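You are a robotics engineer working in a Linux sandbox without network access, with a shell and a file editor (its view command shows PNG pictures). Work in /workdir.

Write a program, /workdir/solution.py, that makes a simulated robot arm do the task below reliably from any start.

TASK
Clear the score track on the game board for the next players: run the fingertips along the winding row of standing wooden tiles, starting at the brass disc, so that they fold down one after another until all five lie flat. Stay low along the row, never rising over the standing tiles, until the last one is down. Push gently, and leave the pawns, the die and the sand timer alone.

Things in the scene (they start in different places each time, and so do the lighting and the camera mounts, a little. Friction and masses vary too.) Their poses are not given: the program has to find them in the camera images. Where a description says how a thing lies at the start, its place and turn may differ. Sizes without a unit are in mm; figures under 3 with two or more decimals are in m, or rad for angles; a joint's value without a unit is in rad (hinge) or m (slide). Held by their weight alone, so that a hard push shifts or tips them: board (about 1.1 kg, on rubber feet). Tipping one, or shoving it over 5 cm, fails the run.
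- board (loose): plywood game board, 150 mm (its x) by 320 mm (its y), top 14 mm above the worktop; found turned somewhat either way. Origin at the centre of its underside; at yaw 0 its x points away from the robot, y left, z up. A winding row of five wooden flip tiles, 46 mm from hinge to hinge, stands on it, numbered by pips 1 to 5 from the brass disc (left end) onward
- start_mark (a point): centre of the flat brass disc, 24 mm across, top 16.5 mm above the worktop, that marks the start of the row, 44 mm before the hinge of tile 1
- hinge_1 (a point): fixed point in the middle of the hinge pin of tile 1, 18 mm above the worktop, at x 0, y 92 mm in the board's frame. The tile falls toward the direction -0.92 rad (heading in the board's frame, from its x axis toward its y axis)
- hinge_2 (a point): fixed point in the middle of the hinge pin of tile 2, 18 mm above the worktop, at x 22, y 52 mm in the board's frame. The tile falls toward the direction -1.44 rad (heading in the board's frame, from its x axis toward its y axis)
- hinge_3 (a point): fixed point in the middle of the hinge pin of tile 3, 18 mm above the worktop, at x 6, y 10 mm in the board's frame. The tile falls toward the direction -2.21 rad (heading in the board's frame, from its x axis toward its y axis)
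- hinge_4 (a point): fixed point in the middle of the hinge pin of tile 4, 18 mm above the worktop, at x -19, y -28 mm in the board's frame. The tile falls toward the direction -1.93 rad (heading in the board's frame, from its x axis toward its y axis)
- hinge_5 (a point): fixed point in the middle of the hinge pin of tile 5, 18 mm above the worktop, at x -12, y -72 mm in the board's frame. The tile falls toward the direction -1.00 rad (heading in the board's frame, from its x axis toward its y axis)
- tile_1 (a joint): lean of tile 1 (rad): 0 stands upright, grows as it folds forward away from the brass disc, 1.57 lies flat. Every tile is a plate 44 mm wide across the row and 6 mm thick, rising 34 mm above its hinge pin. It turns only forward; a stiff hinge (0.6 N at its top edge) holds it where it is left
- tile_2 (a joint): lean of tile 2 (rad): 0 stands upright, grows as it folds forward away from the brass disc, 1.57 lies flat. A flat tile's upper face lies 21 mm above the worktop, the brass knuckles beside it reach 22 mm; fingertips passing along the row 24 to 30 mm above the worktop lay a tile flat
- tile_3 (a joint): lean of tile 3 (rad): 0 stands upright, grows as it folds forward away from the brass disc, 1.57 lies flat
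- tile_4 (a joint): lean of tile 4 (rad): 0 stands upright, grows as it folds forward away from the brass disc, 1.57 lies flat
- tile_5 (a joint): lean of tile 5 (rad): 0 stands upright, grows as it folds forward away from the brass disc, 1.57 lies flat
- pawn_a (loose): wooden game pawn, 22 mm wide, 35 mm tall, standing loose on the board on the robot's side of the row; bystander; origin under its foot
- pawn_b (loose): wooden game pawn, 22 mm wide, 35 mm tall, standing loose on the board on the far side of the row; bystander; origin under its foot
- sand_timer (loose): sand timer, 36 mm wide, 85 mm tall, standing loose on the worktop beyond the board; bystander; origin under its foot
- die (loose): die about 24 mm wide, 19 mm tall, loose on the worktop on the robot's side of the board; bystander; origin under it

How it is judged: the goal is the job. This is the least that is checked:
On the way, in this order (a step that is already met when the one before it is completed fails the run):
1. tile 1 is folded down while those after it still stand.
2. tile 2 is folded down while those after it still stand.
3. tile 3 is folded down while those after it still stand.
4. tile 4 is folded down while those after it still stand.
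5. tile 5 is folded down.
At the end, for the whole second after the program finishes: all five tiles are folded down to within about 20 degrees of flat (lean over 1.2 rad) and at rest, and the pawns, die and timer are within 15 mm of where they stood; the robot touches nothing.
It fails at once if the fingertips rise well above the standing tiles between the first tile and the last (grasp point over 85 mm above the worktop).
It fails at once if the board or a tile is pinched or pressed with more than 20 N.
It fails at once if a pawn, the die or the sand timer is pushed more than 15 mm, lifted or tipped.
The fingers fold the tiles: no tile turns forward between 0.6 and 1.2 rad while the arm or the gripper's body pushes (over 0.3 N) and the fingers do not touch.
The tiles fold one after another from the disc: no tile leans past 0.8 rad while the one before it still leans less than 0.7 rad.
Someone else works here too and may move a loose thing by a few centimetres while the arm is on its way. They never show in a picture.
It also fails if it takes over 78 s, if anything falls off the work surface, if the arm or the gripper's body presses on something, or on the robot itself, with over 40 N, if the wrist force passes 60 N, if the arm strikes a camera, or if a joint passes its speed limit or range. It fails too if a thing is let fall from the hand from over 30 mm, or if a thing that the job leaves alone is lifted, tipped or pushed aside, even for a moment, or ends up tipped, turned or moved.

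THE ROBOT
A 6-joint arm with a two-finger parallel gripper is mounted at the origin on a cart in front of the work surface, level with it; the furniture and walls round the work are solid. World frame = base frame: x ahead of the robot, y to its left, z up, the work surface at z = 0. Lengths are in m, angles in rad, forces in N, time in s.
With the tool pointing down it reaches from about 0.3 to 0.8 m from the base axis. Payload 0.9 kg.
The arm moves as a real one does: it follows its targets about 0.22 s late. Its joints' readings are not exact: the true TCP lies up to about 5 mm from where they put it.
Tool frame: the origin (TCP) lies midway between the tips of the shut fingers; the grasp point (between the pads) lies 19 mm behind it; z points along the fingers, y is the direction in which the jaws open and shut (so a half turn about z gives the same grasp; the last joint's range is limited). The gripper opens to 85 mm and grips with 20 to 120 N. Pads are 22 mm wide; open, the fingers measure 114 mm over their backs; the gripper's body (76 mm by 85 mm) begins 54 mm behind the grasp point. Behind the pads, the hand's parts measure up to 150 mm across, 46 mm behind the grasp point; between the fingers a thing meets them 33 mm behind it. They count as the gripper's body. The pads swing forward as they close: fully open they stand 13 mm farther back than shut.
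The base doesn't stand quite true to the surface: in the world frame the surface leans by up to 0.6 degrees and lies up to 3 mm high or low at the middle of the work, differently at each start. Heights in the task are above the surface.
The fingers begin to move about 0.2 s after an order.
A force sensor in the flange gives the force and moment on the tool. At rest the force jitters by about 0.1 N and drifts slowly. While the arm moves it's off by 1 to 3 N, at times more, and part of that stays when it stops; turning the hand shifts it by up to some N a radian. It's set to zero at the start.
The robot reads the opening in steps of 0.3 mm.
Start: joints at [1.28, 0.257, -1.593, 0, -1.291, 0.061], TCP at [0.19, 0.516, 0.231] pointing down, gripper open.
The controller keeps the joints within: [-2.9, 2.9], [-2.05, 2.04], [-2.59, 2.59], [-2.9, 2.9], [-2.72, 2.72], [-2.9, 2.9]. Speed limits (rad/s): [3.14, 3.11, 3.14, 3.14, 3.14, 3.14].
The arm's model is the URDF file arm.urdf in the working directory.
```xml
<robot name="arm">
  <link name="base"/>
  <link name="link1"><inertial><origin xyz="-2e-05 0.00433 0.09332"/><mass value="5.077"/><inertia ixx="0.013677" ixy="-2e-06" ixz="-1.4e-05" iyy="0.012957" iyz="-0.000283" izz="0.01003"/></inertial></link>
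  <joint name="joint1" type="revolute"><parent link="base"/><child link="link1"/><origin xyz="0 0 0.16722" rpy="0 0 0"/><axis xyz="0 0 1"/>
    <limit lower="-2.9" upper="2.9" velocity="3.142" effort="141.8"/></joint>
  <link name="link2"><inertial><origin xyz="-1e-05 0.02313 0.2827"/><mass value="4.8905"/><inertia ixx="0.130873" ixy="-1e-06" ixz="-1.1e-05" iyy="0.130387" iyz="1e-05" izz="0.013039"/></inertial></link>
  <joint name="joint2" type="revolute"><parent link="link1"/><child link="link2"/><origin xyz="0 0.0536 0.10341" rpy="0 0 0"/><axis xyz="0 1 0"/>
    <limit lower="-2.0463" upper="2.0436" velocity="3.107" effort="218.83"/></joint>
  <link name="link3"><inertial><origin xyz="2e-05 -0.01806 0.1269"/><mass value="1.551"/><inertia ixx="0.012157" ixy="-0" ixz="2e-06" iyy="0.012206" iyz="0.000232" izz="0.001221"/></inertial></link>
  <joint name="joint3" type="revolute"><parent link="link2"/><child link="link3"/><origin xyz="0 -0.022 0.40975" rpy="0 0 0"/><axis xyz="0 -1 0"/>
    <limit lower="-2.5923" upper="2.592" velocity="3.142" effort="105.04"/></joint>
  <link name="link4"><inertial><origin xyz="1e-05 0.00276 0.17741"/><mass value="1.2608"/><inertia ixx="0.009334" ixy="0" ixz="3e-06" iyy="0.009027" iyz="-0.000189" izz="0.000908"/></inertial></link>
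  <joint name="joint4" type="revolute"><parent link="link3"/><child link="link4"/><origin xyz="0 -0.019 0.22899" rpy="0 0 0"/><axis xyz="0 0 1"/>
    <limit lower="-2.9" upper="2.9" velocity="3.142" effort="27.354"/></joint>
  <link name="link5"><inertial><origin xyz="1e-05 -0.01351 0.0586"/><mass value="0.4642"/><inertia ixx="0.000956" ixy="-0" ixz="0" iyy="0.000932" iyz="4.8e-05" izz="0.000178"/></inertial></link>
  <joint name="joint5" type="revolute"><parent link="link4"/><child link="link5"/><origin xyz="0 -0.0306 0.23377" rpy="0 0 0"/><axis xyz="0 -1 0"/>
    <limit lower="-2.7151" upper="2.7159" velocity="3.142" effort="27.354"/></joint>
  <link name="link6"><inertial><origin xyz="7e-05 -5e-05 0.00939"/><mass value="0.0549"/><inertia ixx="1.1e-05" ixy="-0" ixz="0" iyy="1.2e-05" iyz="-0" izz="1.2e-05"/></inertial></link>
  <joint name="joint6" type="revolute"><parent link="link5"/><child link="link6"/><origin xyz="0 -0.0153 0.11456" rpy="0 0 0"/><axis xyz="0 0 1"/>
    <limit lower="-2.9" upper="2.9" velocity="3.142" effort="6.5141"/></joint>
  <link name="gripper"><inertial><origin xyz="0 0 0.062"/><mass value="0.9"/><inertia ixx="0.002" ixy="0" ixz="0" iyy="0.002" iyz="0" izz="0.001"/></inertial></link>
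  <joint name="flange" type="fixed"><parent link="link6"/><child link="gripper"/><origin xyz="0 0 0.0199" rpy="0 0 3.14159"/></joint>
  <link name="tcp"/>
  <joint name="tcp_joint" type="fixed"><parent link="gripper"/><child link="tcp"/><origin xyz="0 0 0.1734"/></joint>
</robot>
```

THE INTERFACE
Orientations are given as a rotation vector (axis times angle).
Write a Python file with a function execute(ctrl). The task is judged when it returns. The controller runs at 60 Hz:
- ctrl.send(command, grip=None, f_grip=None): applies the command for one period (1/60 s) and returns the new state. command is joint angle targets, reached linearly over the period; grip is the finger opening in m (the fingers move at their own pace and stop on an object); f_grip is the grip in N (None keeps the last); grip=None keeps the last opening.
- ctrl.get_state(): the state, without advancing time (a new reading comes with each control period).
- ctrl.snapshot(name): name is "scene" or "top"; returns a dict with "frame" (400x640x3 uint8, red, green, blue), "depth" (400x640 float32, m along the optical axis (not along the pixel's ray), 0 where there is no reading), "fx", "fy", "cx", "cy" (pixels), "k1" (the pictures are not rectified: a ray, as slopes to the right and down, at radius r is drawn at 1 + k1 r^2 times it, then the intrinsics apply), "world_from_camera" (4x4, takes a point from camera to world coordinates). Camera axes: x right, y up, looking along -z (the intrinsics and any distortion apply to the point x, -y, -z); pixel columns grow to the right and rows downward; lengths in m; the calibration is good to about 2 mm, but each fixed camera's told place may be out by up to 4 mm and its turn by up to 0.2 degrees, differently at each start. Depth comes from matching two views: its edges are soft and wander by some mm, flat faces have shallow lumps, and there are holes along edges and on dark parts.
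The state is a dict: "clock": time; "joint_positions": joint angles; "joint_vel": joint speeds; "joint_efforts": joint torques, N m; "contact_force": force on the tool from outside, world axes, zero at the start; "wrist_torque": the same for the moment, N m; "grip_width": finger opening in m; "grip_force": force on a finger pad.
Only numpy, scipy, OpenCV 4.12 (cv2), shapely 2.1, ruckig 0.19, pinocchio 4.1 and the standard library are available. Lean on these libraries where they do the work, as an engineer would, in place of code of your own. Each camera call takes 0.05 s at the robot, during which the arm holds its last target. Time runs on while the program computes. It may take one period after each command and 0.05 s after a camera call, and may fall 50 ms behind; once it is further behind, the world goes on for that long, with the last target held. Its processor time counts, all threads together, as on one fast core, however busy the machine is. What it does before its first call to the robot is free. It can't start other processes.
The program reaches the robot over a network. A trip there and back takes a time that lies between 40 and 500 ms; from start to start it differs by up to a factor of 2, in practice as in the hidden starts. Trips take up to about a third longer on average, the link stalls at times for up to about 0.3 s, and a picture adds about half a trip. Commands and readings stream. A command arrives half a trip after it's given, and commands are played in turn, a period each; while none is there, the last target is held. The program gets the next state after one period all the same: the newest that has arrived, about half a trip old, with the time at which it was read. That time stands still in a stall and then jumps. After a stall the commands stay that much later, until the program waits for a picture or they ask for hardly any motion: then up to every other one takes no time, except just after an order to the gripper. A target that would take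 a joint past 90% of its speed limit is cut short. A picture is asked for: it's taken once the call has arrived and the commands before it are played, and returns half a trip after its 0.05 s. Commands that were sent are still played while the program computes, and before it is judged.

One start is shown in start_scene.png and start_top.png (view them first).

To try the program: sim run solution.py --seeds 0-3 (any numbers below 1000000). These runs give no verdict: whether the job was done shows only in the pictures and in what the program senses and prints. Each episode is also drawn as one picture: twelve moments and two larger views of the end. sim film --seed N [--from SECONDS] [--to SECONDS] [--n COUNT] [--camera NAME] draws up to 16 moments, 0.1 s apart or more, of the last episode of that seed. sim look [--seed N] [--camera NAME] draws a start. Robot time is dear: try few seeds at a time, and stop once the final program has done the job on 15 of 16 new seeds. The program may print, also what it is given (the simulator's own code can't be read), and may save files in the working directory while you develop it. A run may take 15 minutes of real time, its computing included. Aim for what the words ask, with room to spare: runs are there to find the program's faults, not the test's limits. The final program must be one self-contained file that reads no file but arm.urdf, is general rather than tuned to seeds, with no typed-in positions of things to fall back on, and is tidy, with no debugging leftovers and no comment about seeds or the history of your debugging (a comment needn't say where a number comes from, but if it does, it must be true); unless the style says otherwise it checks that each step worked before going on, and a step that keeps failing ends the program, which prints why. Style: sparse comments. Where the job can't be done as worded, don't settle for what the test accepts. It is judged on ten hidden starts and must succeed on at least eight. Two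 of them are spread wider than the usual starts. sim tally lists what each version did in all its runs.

View /workdir/start_scene.png

View /workdir/start_top.png

```bash
cd /workdir; ls -la; sim --help; cat arm.urdf | head -50; nproc
```

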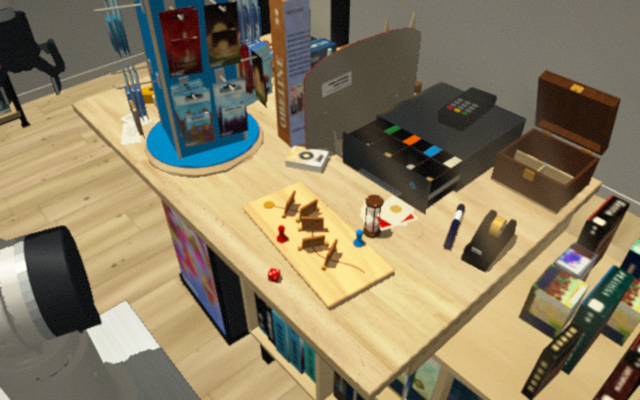

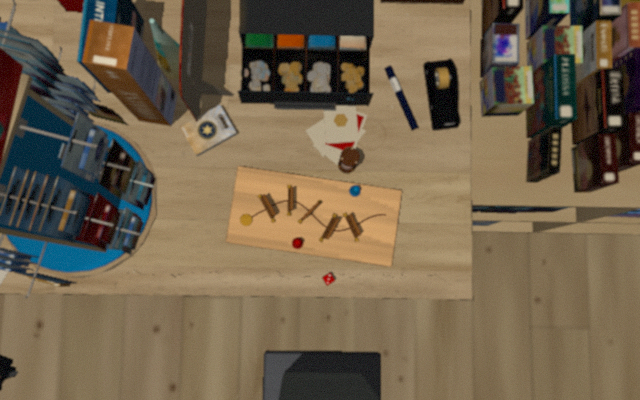

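```text
total 892
drwxr-xr-x  3 agent agent   4096 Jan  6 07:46 .
drwxr-xr-x 23 root  root    4096 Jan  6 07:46 ..
-rw-r--r--  1 agent agent   3042 Jan  1  1970 arm.urdf
drwxr-xr-x  2 agent agent   4096 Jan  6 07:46 pics
-rw-r--r--  1 agent agent 451502 Jan  1  1970 start_scene.png
-rw-r--r--  1 agent agent 439661 Jan  1  1970 start_top.png
usage: sim [-h] {run,look,film,tally} ...

positional arguments:
  {run,look,film,tally}

options:
  -h, --help            show this help message and exit
<robot name="arm">
  <link name="base"/>
  <link name="link1"><inertial><origin xyz="-2e-05 0.00433 0.09332"/><mass value="5.077"/><inertia ixx="0.013677" ixy="-2e-06" ixz="-1.4e-05" iyy="0.012957" iyz="-0.000283" izz="0.01003"/></inertial></link>
  <joint name="joint1" type="revolute"><parent link="base"/><child link="link1"/><origin xyz="0 0 0.16722" rpy="0 0 0"/><axis xyz="0 0 1"/>
    <limit lower="-2.9" upper="2.9" velocity="3.142" effort="141.8"/></joint>
  <link name="link2"><inertial><origin xyz="-1e-05 0.02313 0.2827"/><mass value="4.8905"/><inertia ixx="0.130873" ixy="-1e-06" ixz="-1.1e-05" iyy="0.130387" iyz="1e-05" izz="0.013039"/></inertial></link>
  <joint name="joint2" type="revolute"><parent link="link1"/><child link="link2"/><origin xyz="0 0.0536 0.10341" rpy="0 0 0"/><axis xyz="0 1 0"/>
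    <limit lower="-2.0463" upper="2.0436" velocity="3.107" effort="218.83"/></joint>
  <link name="link3"><inertial><origin xyz="2e-05 -0.01806 0.1269"/><mass value="1.551"/><inertia ixx="0.012157" ixy="-0" ixz="2e-06" iyy="0.012206" iyz="0.000232" izz="0.001221"/></inertial></link>
  <joint name="joint3" type="revolute"><parent link="link2"/><child link="link3"/><origin xyz="0 -0.022 0.40975" rpy="0 0 0"/><axis xyz="0 -1 0"/>
    <limit lower="-2.5923" upper="2.592" velocity="3.142" effort="105.04"/></joint>
  <link name="link4"><inertial><origin xyz="1e-05 0.00276 0.17741"/><mass value="1.2608"/><inertia ixx="0.009334" ixy="0" ixz="3e-06" iyy="0.009027" iyz="-0.000189" izz="0.000908"/></inertial></link>
  <joint name="joint4" type="revolute"><parent link="link3"/><child link="link4"/><origin xyz="0 -0.019 0.22899" rpy="0 0 0"/><axis xyz="0 0 1"/>
    <limit lower="-2.9" upper="2.9" velocity="3.142" effort="27.354"/></joint>
  <link name="link5"><inertial><origin xyz="1e-05 -0.01351 0.0586"/><mass value="0.4642"/><inertia ixx="0.000956" ixy="-0" ixz="0" iyy="0.000932" iyz="4.8e-05" izz="0.000178"/></inertial></link>
  <joint name="joint5" type="revolute"><parent link="link4"/><child link="link5"/><origin xyz="0 -0.0306 0.23377" rpy="0 0 0"/><axis xyz="0 -1 0"/>
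    <limit lower="-2.7151" upper="2.7159" velocity="3.142" effort="27.354"/></joint>
  <link name="link6"><inertial><origin xyz="7e-05 -5e-05 0.00939"/><mass value="0.0549"/><inertia ixx="1.1e-05" ixy="-0" ixz="0" iyy="1.2e-05" iyz="-0" izz="1.2e-05"/></inertial></link>
  <joint name="joint6" type="revolute"><parent link="link5"/><child link="link6"/><origin xyz="0 -0.0153 0.11456" rpy="0 0 0"/><axis xyz="0 0 1"/>
    <limit lower="-2.9" upper="2.9" velocity="3.142" effort="6.5141"/></joint>
  <link name="gripper"><inertial><origin xyz="0 0 0.062"/><mass value="0.9"/><inertia ixx="0.002" ixy="0" ixz="0" iyy="0.002" iyz="0" izz="0.001"/></inertial></link>
  <joint name="flange" type="fixed"><parent link="link6"/><child link="gripper"/><origin xyz="0 0 0.0199" rpy="0 0 3.14159"/></joint>
  <link name="tcp"/>
  <joint name="tcp_joint" type="fixed"><parent link="gripper"/><child link="tcp"/><origin xyz="0 0 0.1734"/></joint>
</robot>4
```

```bash
cd /workdir; sim run --help; sim look --help; sim film --help; mkdir -p data; cat > grab.py <<'E'
import numpy as np, pickle, time, os
def execute(ctrl):
    s=ctrl.get_state(); print(s)
    out=[]
    for i in range(3):
        for n in ("top","scene"):
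            out.append((n,ctrl.snapshot(n)))
            print(ctrl.get_state()["clock"])
    k=int(out[0][1]["frame"].sum())
    pickle.dump(out,open(f"/workdir/data/s_{k}.pkl","wb"))
    print(k)
    for n,d in out[:2]: print(n,{a:b for a,b in d.items() if a not in("frame","depth")})
E
sim run grab.py --seeds 0-5; ls data pics
```

```text
usage: sim run [-h] [--seeds SEEDS] [--film] program

positional arguments:
  program

options:
  -h, --help     show this help message and exit
  --seeds SEEDS
  --film
usage: sim look [-h] [--seed SEED] [--camera CAMERA]

options:
  -h, --help       show this help message and exit
  --seed SEED
  --camera CAMERA
usage: sim film [-h] [--seed SEED] [--from START] [--to STOP] [--n N]
                [--camera CAMERA]

options:
  -h, --help       show this help message and exit
  --seed SEED
  --from START
  --to STOP
  --n N
  --camera CAMERA
seed 0: ran (4.88 s)
  peaks (forces smoothed over 0.04 s; joint_speed as a share of its limit): {'wrist_N': 0.08, 'joint_speed': 0.0}
  printed:
    {'clock': 0.0, 'joint_positions': array([ 1.27958530e+00,  2.57651991e-01, -1.59392247e+00,  7.62623027e-05,
           -1.29109872e+00,  6.05597590e-02]), 'joint_vel': array([ 0.00067237, -0.00043075, -0.00181791, -0.00024006, -0.00061238,
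           -0.00051861]), 'joint_efforts': array([ 6.56008184e-03, -2.64728962e+01,  1.67211489e+01, -6.21783878e-01,
           -1.72350152e-02,  1.40316898e-02]), 'contact_force': array([0., 0., 0.]), 'wrist_torque': array([-3.62051174e-05, -5.09417568e-04,  3.08151985e-04]), 'grip_force': 0.0, 'grip_width': 0.08550500000000001}
    0.4
    1.0167
    1.6167
    2.275
    2.8167
    3.3417
    78541167
    top {'fx': 713.2176998238467, 'fy': 713.2176998238467, 'cx': 314.3022942385352, 'cy': 203.42685591208507, 'k1': 0.0868394385780818, 'world_from_camera': array([[ 0.00407922,  0.99367044, -0.11226052,  0.37613312],
           [-0.99998549,  0.00365827, -0.00395552,  0.06899544],
           [-0.00351981,  0.11227503,  0.99367094,  1.35446936],
           [ 0.        ,  0.        ,  0.        ,  1.        ]])}
    scene {'fx': 502.59598671955644, 'fy': 502.59598671955644, 'cx': 311.9482032902526, 'cy': 204.1418612264621, 'k1': -0.07408370338957433, 'world_from_camera': array([[ 0.75773702,  0.45051904, -0.47208812,  0.04640364],
           [-0.65196556,  0.49178247, -0.57714029, -0.50691457],
           [-0.02784802,  0.74510576,  0.66636468,  0.683566  ],
           [ 0.        ,  0.        ,  0.        ,  1.        ]])}
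seed 1: ran (3.86 s)
  peaks (forces smoothed over 0.04 s; joint_speed as a share of its limit): {'wrist_N': 0.03, 'joint_speed': 0.0}
  printed:
    {'clock': 0.0, 'joint_positions': array([ 1.27960822e+00,  2.57666704e-01, -1.59396693e+00,  5.90984376e-05,
           -1.29109574e+00,  6.06090957e-02]), 'joint_vel': array([-1.88404908e-05,  2.68588192e-04, -1.42377619e-03, -1.62998316e-04,
            1.13154551e-03,  1.33009277e-03]), 'joint_efforts': array([ -0.14339865, -20.59949383,  12.9229545 ,  -0.62940078,
             0.03846232,   0.03262359]), 'contact_force': array([0., 0., 0.]), 'wrist_torque': array([0.00590444, 0.00393607, 0.00222486]), 'grip_force': 0.0, 'grip_width': 0.08550500000000001}
    0.2917
    0.75
    1.175
    1.625
    2.0167
    2.4167
    73818445
    top {'fx': 713.2176998238467, 'fy': 713.2176998238467, 'cx': 314.3022942385352, 'cy': 203.42685591208507, 'k1': 0.0868394385780818, 'world_from_camera': array([[-0.01926612,  0.99664849, -0.07950218,  0.38932071],
           [-0.99979022, -0.01865178,  0.00846268,  0.06582751],
           [ 0.00695146,  0.07964855,  0.99679877,  1.34974098],
           [ 0.        ,  0.        ,  0.        ,  1.        ]])}
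    scene {'fx': 502.59598671955644, 'fy': 502.59598671955644, 'cx': 311.9482032902526, 'cy': 204.1418612264621, 'k1': -0.07408370338957433, 'world_from_camera': array([[ 0.75984808,  0.43931927, -0.4791967 ,  0.06730919],
           [-0.65004448,  0.50374702, -0.5689298 , -0.48492263],
           [-0.00854792,  0.74379938,  0.66834827,  0.69241897],
           [ 0.        ,  0.        ,  0.        ,  1.        ]])}
seed 2: ran (4.1 s)
  peaks (forces smoothed over 0.04 s; joint_speed as a share of its limit): {'wrist_N': 0.03, 'joint_speed': 0.0}
  printed:
    {'clock': 0.0, 'joint_positions': array([ 1.27962787e+00,  2.57670506e-01, -1.59395492e+00,  7.38304907e-05,
           -1.29111309e+00,  6.06243389e-02]), 'joint_vel': array([-0.00037986, -0.00058095,  0.00118549,  0.0008262 ,  0.00051029,
           -0.00104446]), 'joint_efforts': array([ 4.49340427e-02, -2.66027447e+01,  1.28521139e+01, -6.19287165e-01,
           -1.69514778e-02, -2.52053930e-02]), 'contact_force': array([0., 0., 0.]), 'wrist_torque': array([-9.06398420e-05,  8.57786030e-04,  6.46850828e-04]), 'grip_force': 0.0, 'grip_width': 0.08550500000000001}
    0.3167
    0.7917
    1.25
    1.675
    2.2083
    2.6583
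    78422006
    top {'fx': 713.2176998238467, 'fy': 713.2176998238467, 'cx': 314.3022942385352, 'cy': 203.42685591208507, 'k1': 0.0868394385780818, 'world_from_camera': array([[-0.02897434,  0.99352796, -0.10983022,  0.3602477 ],
           [-0.9995024 , -0.03016716, -0.00921418,  0.04898053],
           [-0.01246782,  0.10950859,  0.99390765,  1.37453255],
           [ 0.        ,  0.        ,  0.        ,  1.        ]])}
    scene {'fx': 502.59598671955644, 'fy': 502.59598671955644, 'cx': 311.9482032902526, 'cy': 204.1418612264621, 'k1': -0.07408370338957433, 'world_from_camera': array([[ 7.65202940e-01,  4.30151558e-01, -4.78992795e-01,
             4.10432207e-02],
           [-6.43789075e-01,  5.11615653e-01, -5.69021133e-01,
            -5.09811938e-01],
           [ 2.94884837e-04,  7.43786973e-01,  6.68416676e-01,
             6.89163579e-01],
           [ 0.00000000e+00,  0.00000000e+00,  0.00000000e+00,
             1.00000000e+00]])}
seed 3: ran (4.09 s)
  peaks (forces smoothed over 0.04 s; joint_speed as a share of its limit): {'wrist_N': 0.07, 'joint_speed': 0.0}
  printed:
    {'clock': 0.0, 'joint_positions': array([ 1.27960496e+00,  2.57666621e-01, -1.59395525e+00,  6.99199958e-05,
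           -1.29106804e+00,  6.05994814e-02]), 'joint_vel': array([-0.00065792,  0.00077823,  0.00082419,  0.00066631, -0.00025242,
           -0.00079331]), 'joint_efforts': array([ 1.97403949e-01, -2.66099639e+01,  1.67098170e+01, -5.63171516e-01,
            2.80842835e-03, -5.01763382e-03]), 'contact_force': array([0., 0., 0.]), 'wrist_torque': array([-0.00464824,  0.00072804,  0.00354347]), 'grip_force': 0.0, 'grip_width': 0.08550500000000001}
    0.3417
    0.8
    1.2833
    1.75
    2.1917
    2.6583
    75926208
    top {'fx': 713.2176998238467, 'fy': 713.2176998238467, 'cx': 314.3022942385352, 'cy': 203.42685591208507, 'k1': 0.0868394385780818, 'world_from_camera': array([[-0.012483  ,  0.99436776, -0.10524697,  0.36456129],
           [-0.99989089, -0.01324472, -0.00654163,  0.05402884],
           [-0.00789875,  0.10515383,  0.9944246 ,  1.36698342],
           [ 0.        ,  0.        ,  0.        ,  1.        ]])}
    scene {'fx': 502.59598671955644, 'fy': 502.59598671955644, 'cx': 311.9482032902526, 'cy': 204.1418612264621, 'k1': -0.07408370338957433, 'world_from_camera': array([[ 0.7882397 ,  0.38941515, -0.47648087,  0.04427698],
           [-0.61481063,  0.53131665, -0.5828469 , -0.49578576],
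           [ 0.02619281,  0.75236857,  0.65822145,  0.69005086],
           [ 0.        ,  0.        ,  0.        ,  1.        ]])}
seed 4: ran (4.04 s)
  peaks (forces smoothed over 0.04 s; joint_speed as a share of its limit): {'wrist_N': 0.02, 'joint_speed': 0.0}
  printed:
    {'clock': 0.0, 'joint_positions': array([ 1.27961131e+00,  2.57665402e-01, -1.59396042e+00,  8.82342393e-05,
           -1.29109202e+00,  6.05983075e-02]), 'joint_vel': array([-0.00010068,  0.00027541, -0.00054305, -0.00100995, -0.00104774,
            0.00061564]), 'joint_efforts': array([-1.03889645e-01, -2.63156390e+01,  1.28993212e+01, -6.16482348e-01,
           -2.82162965e-02, -1.91613996e-02]), 'contact_force': array([0., 0., 0.]), 'wrist_torque': array([ 0.00082456, -0.0015422 ,  0.00721676]), 'grip_force': 0.0, 'grip_width': 0.08550500000000001}
    0.3083
    0.7167
    1.1917
    1.65
    2.1417
    2.6
    78529147
    top {'fx': 713.2176998238467, 'fy': 713.2176998238467, 'cx': 314.3022942385352, 'cy': 203.42685591208507, 'k1': 0.0868394385780818, 'world_from_camera': array([[-0.03145568,  0.9935967 , -0.10851793,  0.38784609],
           [-0.99947825, -0.03047242,  0.01070758,  0.06596361],
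           [ 0.00733221,  0.10879812,  0.99403682,  1.35000692],
           [ 0.        ,  0.        ,  0.        ,  1.        ]])}
    scene {'fx': 502.59598671955644, 'fy': 502.59598671955644, 'cx': 311.9482032902526, 'cy': 204.1418612264621, 'k1': -0.07408370338957433, 'world_from_camera': array([[ 7.59219368e-01,  4.50678153e-01, -4.69547819e-01,
             6.20550980e-02],
           [-6.50834811e-01,  5.25709719e-01, -5.47762120e-01,
            -4.81115304e-01],
           [-1.85687150e-05,  7.21469676e-01,  6.92446031e-01,
             7.14997314e-01],
           [ 0.00000000e+00,  0.00000000e+00,  0.00000000e+00,
             1.00000000e+00]])}
seed 5: ran (5.48 s)
  peaks (forces smoothed over 0.04 s; joint_speed as a share of its limit): {'wrist_N': 0.07, 'joint_speed': 0.0}
  printed:
    {'clock': 0.0, 'joint_positions': array([ 1.27961248e+00,  2.57651497e-01, -1.59394643e+00,  4.40418825e-05,
           -1.29108501e+00,  6.05746493e-02]), 'joint_vel': array([ 0.00043128,  0.00156272, -0.00083952, -0.0015058 ,  0.00071624,
            0.00022733]), 'joint_efforts': array([-2.46756889e-03, -2.67266014e+01,  1.66587116e+01, -5.93504097e-01,
           -5.96822972e-02,  1.63040721e-02]), 'contact_force': array([0., 0., 0.]), 'wrist_torque': array([-0.00694534, -0.00244275, -0.00059253]), 'grip_force': 0.0, 'grip_width': 0.08550500000000001}
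    0.55
    1.2833
    1.9167
    2.5667
    3.2417
    3.95
    74492252
    top {'fx': 713.2176998238467, 'fy': 713.2176998238467, 'cx': 314.3022942385352, 'cy': 203.42685591208507, 'k1': 0.0868394385780818, 'world_from_camera': array([[-0.01844871,  0.99265514, -0.11956345,  0.35397624],
           [-0.99980605, -0.01914023, -0.00463781,  0.05231521],
           [-0.00689222,  0.1194547 ,  0.99281573,  1.37484838],
           [ 0.        ,  0.        ,  0.        ,  1.        ]])}
    scene {'fx': 502.59598671955644, 'fy': 502.59598671955644, 'cx': 311.9482032902526, 'cy': 204.1418612264621, 'k1': -0.07408370338957433, 'world_from_camera': array([[ 0.74452702,  0.439604  , -0.50242198,  0.05235855],
           [-0.66738732,  0.47146458, -0.57646796, -0.48257592],
           [-0.01654345,  0.76450603,  0.64440425,  0.68063118],
           [ 0.        ,  0.        ,  0.        ,  1.        ]])}
6 run
data:
s_73818445.pkl
s_74492252.pkl
s_75926208.pkl
s_78422006.pkl
s_78529147.pkl
s_78541167.pkl

pics:
```

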